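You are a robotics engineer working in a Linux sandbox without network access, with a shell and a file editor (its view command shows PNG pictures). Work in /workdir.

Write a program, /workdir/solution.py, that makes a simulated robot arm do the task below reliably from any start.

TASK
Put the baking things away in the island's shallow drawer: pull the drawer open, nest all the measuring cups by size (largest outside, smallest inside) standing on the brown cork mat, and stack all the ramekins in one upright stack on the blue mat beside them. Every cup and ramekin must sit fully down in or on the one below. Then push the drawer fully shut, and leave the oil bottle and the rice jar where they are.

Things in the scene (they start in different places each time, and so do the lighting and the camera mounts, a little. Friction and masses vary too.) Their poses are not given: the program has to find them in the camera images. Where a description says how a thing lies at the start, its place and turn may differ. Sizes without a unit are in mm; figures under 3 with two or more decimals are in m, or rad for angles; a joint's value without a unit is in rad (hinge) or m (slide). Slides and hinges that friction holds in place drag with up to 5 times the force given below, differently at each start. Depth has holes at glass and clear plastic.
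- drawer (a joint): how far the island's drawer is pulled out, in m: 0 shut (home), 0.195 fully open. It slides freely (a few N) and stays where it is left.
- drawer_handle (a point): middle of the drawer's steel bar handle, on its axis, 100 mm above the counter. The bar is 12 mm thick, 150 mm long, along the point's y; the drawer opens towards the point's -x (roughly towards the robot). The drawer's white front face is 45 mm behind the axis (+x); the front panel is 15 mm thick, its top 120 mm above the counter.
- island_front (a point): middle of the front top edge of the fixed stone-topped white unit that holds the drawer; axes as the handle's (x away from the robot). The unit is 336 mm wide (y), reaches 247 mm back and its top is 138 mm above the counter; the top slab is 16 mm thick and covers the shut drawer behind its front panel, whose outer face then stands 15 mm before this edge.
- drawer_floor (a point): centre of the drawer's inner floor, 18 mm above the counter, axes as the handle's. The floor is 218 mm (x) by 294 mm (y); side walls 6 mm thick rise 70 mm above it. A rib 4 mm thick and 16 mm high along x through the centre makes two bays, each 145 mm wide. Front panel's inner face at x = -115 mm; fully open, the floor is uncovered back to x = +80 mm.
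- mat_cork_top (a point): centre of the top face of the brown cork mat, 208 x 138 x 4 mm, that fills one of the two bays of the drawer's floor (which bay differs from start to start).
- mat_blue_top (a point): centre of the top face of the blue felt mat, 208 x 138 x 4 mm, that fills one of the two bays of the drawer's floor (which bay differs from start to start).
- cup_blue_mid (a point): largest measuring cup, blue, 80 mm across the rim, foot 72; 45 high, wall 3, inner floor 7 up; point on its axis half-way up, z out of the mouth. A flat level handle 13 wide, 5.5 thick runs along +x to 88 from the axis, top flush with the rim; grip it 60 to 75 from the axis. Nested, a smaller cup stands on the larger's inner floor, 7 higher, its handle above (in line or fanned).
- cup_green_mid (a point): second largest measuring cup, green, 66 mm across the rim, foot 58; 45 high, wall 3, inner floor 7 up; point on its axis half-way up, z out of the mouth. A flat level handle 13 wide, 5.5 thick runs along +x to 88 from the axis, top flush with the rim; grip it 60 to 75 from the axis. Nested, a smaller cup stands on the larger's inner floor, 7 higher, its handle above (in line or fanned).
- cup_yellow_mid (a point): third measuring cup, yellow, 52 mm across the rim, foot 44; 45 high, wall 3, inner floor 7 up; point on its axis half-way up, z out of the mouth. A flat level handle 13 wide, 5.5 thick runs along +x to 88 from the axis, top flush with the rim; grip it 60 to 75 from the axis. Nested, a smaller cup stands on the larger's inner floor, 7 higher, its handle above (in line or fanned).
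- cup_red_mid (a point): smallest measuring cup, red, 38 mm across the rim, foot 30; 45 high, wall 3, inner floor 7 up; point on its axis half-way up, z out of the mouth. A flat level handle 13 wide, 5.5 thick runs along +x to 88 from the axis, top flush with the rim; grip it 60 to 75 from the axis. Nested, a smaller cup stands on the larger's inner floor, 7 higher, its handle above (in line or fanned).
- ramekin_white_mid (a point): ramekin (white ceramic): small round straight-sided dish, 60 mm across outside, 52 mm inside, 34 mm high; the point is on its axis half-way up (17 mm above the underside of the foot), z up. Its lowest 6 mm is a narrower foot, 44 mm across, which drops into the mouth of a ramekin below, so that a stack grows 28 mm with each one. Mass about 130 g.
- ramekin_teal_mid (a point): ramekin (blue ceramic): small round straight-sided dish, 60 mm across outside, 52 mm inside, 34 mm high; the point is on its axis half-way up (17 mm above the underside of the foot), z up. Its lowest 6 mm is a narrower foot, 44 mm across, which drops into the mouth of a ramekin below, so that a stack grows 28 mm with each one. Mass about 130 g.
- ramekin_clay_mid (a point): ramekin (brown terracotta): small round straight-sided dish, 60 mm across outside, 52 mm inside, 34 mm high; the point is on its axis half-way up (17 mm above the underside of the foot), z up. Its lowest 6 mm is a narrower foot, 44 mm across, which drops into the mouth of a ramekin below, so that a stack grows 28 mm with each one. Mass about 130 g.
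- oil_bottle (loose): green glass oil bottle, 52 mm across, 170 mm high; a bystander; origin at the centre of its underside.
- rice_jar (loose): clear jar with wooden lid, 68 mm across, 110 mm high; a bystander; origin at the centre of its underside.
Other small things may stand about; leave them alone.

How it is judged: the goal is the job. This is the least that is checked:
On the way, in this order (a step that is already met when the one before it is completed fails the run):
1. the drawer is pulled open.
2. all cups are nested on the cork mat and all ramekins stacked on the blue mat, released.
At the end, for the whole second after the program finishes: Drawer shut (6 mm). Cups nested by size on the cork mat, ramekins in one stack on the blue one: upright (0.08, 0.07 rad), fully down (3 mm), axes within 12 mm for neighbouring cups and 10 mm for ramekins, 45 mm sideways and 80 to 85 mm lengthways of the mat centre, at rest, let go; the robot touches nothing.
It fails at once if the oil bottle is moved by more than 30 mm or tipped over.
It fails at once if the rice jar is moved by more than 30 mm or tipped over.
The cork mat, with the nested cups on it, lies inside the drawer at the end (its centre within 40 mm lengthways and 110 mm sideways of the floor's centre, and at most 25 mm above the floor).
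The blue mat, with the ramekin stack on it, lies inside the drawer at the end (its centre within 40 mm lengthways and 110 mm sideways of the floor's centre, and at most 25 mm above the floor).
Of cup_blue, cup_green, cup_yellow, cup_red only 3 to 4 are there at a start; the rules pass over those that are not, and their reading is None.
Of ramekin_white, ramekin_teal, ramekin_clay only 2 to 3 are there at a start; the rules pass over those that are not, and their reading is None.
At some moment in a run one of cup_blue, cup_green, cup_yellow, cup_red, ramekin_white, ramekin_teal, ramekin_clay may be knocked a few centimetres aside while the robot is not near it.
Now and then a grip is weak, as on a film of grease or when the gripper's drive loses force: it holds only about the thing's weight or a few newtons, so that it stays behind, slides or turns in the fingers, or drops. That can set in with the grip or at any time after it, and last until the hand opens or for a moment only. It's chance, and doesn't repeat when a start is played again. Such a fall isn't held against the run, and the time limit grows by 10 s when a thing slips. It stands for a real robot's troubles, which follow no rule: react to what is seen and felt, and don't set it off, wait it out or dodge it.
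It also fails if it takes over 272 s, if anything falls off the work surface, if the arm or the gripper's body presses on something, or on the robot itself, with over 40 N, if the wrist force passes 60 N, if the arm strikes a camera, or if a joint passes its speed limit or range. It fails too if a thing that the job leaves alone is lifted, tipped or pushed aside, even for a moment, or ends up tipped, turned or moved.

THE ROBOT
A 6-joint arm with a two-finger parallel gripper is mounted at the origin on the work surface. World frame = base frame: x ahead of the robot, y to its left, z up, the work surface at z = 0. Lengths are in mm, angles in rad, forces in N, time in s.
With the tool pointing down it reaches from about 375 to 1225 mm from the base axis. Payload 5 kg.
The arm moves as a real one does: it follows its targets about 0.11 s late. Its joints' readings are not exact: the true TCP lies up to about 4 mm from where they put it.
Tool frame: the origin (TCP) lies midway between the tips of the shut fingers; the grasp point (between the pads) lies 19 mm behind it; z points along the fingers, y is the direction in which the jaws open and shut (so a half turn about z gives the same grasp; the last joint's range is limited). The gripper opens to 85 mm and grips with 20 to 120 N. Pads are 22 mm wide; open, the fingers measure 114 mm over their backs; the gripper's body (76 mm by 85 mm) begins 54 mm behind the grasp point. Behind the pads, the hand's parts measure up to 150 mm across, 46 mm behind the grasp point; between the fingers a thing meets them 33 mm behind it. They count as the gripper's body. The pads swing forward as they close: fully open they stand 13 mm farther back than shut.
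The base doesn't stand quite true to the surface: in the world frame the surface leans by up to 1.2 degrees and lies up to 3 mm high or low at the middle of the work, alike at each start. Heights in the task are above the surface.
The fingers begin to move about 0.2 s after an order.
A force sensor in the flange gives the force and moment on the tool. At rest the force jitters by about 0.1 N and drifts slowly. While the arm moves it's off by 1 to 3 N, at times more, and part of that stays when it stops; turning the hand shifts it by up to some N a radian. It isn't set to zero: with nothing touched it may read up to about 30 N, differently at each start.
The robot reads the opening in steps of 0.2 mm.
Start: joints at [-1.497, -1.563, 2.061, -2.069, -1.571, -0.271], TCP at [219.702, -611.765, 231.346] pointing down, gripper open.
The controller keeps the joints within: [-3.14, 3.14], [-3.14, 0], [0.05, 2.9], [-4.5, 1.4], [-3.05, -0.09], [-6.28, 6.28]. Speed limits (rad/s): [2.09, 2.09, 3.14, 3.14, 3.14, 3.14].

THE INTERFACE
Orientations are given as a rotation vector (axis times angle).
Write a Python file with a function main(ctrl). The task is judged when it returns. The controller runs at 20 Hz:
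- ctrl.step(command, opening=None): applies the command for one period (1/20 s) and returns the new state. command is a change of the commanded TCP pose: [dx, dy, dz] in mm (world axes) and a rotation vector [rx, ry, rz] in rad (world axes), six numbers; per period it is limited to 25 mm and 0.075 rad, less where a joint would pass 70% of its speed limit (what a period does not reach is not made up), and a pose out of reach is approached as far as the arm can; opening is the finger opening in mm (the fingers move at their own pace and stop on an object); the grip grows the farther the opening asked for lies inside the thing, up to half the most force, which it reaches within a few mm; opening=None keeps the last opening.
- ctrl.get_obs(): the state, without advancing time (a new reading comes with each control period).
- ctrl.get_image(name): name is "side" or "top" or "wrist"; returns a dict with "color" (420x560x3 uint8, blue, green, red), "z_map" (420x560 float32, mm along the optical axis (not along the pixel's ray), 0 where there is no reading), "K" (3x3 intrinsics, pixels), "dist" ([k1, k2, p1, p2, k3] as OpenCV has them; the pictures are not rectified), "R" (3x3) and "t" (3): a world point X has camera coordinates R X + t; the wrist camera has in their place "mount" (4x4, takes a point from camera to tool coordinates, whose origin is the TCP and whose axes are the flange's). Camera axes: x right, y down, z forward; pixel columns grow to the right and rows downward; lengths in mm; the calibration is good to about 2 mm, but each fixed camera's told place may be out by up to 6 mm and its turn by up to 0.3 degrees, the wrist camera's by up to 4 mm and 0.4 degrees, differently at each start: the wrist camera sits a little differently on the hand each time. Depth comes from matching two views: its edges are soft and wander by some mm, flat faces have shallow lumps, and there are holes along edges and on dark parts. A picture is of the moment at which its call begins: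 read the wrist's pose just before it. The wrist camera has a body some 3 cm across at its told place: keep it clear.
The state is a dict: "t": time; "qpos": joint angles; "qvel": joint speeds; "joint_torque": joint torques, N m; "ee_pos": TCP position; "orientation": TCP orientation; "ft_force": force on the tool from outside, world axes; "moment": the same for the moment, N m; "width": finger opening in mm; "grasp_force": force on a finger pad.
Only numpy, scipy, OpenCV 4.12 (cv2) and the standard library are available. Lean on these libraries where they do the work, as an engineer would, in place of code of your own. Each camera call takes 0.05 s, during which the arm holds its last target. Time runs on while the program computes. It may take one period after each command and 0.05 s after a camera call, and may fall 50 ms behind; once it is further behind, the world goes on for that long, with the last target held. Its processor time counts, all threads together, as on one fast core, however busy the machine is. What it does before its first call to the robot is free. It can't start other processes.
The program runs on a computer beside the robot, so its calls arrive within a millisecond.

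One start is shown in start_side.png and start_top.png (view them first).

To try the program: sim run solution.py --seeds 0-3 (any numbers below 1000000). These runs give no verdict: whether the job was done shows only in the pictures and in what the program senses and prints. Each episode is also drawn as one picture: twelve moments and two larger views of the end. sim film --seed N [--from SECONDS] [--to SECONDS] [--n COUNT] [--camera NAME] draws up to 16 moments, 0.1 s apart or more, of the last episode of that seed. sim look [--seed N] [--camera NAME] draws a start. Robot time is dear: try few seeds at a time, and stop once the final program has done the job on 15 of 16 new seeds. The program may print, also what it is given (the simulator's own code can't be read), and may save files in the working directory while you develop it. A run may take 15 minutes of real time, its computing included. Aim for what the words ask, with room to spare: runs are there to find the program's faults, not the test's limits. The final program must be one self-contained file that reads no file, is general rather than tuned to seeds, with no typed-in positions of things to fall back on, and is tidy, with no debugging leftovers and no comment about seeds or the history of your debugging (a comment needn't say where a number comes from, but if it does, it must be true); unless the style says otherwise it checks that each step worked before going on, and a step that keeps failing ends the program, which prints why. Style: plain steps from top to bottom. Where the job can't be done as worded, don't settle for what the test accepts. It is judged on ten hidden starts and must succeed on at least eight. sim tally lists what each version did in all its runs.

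View /workdir/start_side.png

View /workdir/start_top.png

```bash
cd /workdir; ls -la; sim --help; sim run --help; sim look --help; sim film --help; nproc; python3 -c "import cv2,scipy,numpy;print(cv2.__version__,scipy.__version__,numpy.__version__)"
```

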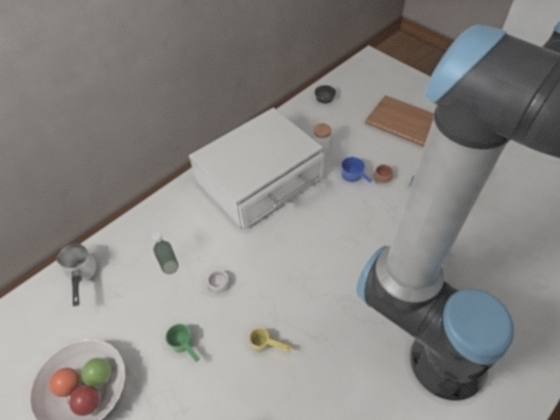

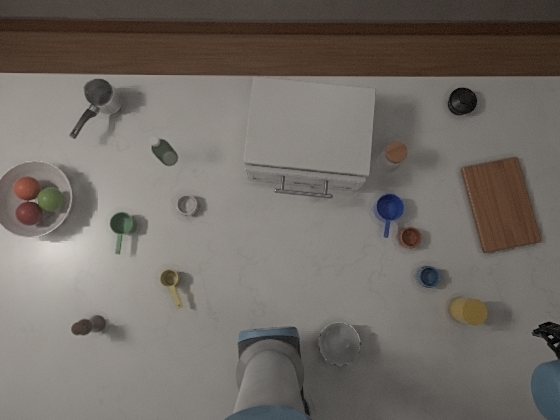

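```text
total 544
drwxr-xr-x  3 agent agent   4096 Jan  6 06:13 .
drwxr-xr-x 23 root  root    4096 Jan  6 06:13 ..
drwxr-xr-x  2 agent agent   4096 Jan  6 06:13 pics
-rw-r--r--  1 agent agent 270173 Jan  1  1970 start_side.png
-rw-r--r--  1 agent agent 271993 Jan  1  1970 start_top.png
usage: sim [-h] {run,look,film,tally} ...

positional arguments:
  {run,look,film,tally}

options:
  -h, --help            show this help message and exit
usage: sim run [-h] [--seeds SEEDS] [--film] program

positional arguments:
  program

options:
  -h, --help     show this help message and exit
  --seeds SEEDS
  --film
usage: sim look [-h] [--seed SEED] [--camera CAMERA]

options:
  -h, --help       show this help message and exit
  --seed SEED
  --camera CAMERA
usage: sim film [-h] [--seed SEED] [--from START] [--to STOP] [--n N]
                [--camera CAMERA]

options:
  -h, --help       show this help message and exit
  --seed SEED
  --from START
  --to STOP
  --n N
  --camera CAMERA
4
4.12.0 1.16.1 2.3.5
```

```bash
cd /workdir; for s in 1 2 3 4 5 6; do sim look --seed $s --camera top; done; ls pics; sim tally
```

```text
picture: /workdir/pics/look_1.png
picture: /workdir/pics/look_2.png
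picture: /workdir/pics/look_3.png
picture: /workdir/pics/look_4.png
picture: /workdir/pics/look_5.png
picture: /workdir/pics/look_6.png
look_1.png
look_2.png
look_3.png
look_4.png
look_5.png
look_6.png
no runs yet
```

```bash
cd /workdir; python3 -c "
import cv2,numpy as np
I=[cv2.imread(f'pics/look_{s}.png') for s in range(1,7)]
print(I[0].shape)
cv2.imwrite('m.png',np.vstack([np.hstack(I[:3]),np.hstack(I[3:])]))"
```

View /workdir/m.png

```text
(420, 560, 3)
```

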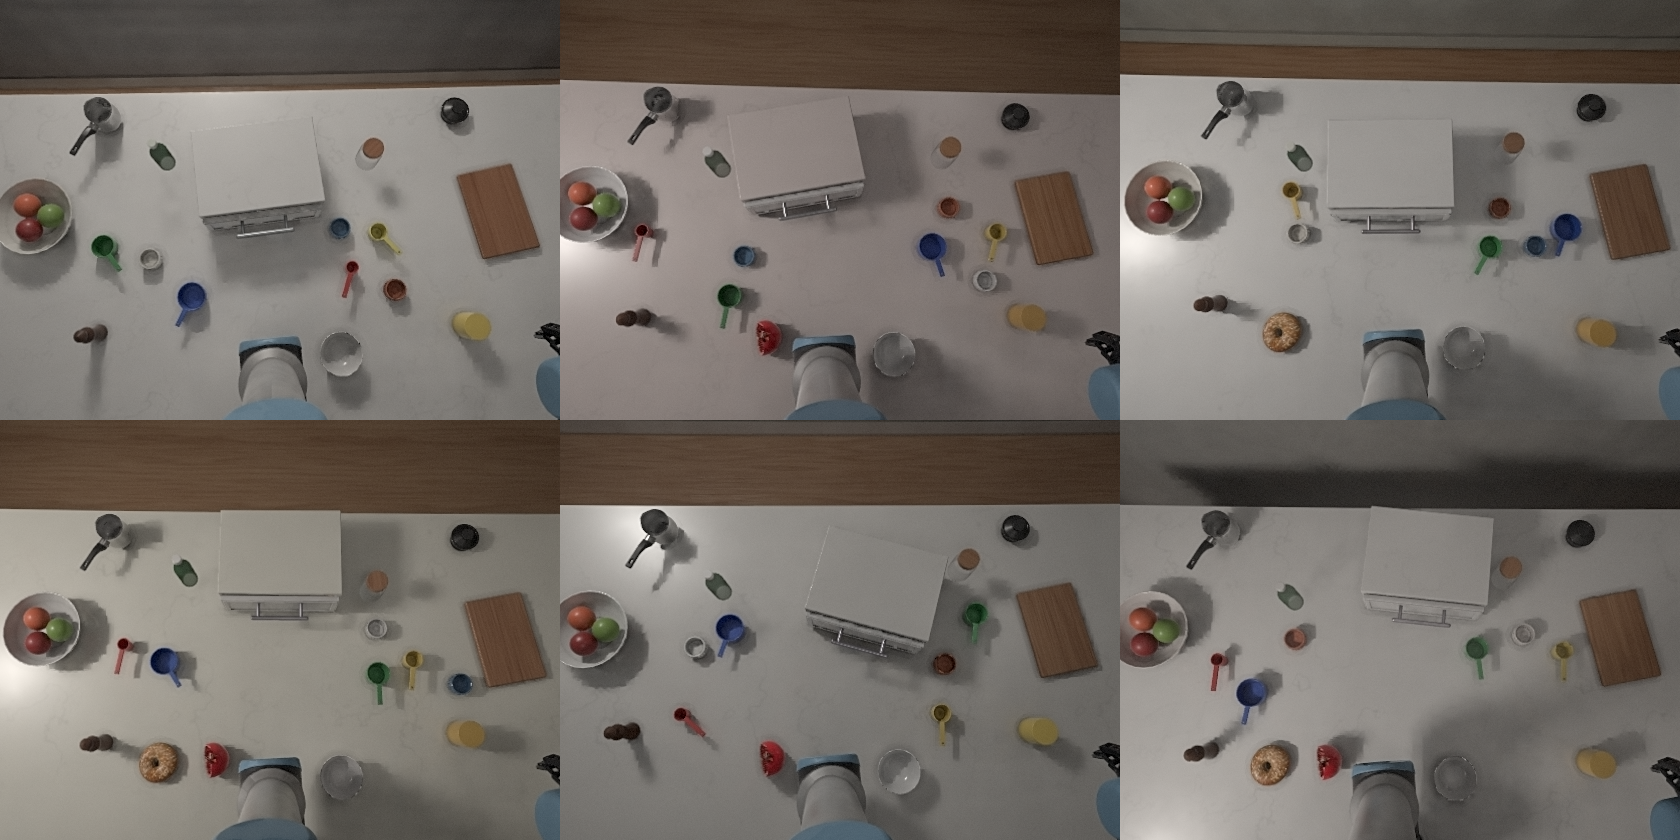

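```bash
cd /workdir; mkdir -p d; cat > probe.py <<'E'
import numpy as np, pickle, time
from scipy.spatial.transform import Rotation as Ro
def main(ctrl):
    o=ctrl.get_obs(); print(o)
    D={'o':o}
    for n in ('top','side','wrist'):
        D[n]=ctrl.get_image(n); print(n,{k:v for k,v in D[n].items() if k not in('color','z_map')})
    print(Ro.from_rotvec(o['orientation']).as_matrix())
    pickle.dump(D,open('d/p_%d.pkl'%(time.time()*1000%1e8),'wb'))
E
sim run probe.py --seeds 1; ls d
```

```text
seed 1: ran (1.45 s)
  peaks (forces smoothed over 0.04 s; joint_speed as a share of its limit): {'wrist_N': 0.03, 'joint_speed': 0.0}
  printed:
    {'t': 0.0, 'qpos': array([-1.49699959, -1.56329869,  2.06120025, -2.0688017 , -1.57079885,
           -0.27099872]), 'qvel': array([-0.00056971,  0.00078897, -0.00311751, -0.00012138,  0.0048999 ,
            0.00296443]), 'joint_torque': array([ 1.04071032e+00, -4.30642794e+01, -4.10803751e+01, -4.10244664e+00,
            5.46221086e-02,  2.09950876e-02]), 'ee_pos': array([ 219.70257439, -611.76555068,  231.34537623]), 'orientation': array([ 2.56952170e+00, -1.80738711e+00,  1.00325167e-04]), 'ft_force': array([  1.76279407, -11.94628676,  -5.32712473]), 'moment': array([ 0.03261091, -0.00013601,  0.01994134]), 'grasp_force': 0.0, 'width': 85.47}
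    top {'K': array([[425.96157976,   0.        , 278.31667625],
           [  0.        , 425.96157976, 217.21532697],
           [  0.        ,   0.        ,   1.        ]]), 'dist': array([0.02469992, 0.        , 0.        , 0.        , 0.        ]), 'R': array([[-0.01977747, -0.99976326,  0.00907096],
           [-0.98314167,  0.01779756, -0.18197721],
           [ 0.18177269, -0.01251709, -0.98326091]]), 't': array([   8.55220087,  578.37754214, 1163.0383636 ])}
    side {'K': array([[466.42906564,   0.        , 288.42398256],
           [  0.        , 466.42906564, 212.7220631 ],
           [  0.        ,   0.        ,   1.        ]]), 'dist': array([0.01354834, 0.        , 0.        , 0.        , 0.        ]), 'R': array([[-0.7219581 , -0.69191078,  0.00599751],
           [-0.55494515,  0.57382378, -0.6022974 ],
           [ 0.41329455, -0.43816177, -0.79824926]]), 't': array([ 407.86134747,  378.84019356, 1199.10823897])}
    wrist {'K': array([[328.40420053,   0.        , 279.88090655],
           [  0.        , 328.40420053, 208.29587277],
           [  0.        ,   0.        ,   1.        ]]), 'dist': array([0.00249963, 0.        , 0.        , 0.        , 0.        ]), 'mount': array([[ 9.77269572e-05, -9.63795569e-01, -2.66642253e-01,
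             6.90092916e+01],
           [ 9.99999498e-01, -1.71704061e-04,  9.87144828e-04,
             4.26976788e+00],
           [-9.97189369e-04, -2.66642216e-01,  9.63795069e-01,
            -1.42945448e+02],
           [ 0.00000000e+00,  0.00000000e+00,  0.00000000e+00,
             1.00000000e+00]])}
    [[ 3.38004175e-01 -9.41144610e-01  5.13374665e-06]
     [-9.41144605e-01 -3.38004174e-01 -1.03718268e-04]
     [ 9.93491166e-05  3.02256097e-05 -9.99999995e-01]]
1 run
p_16086756.pkl
```

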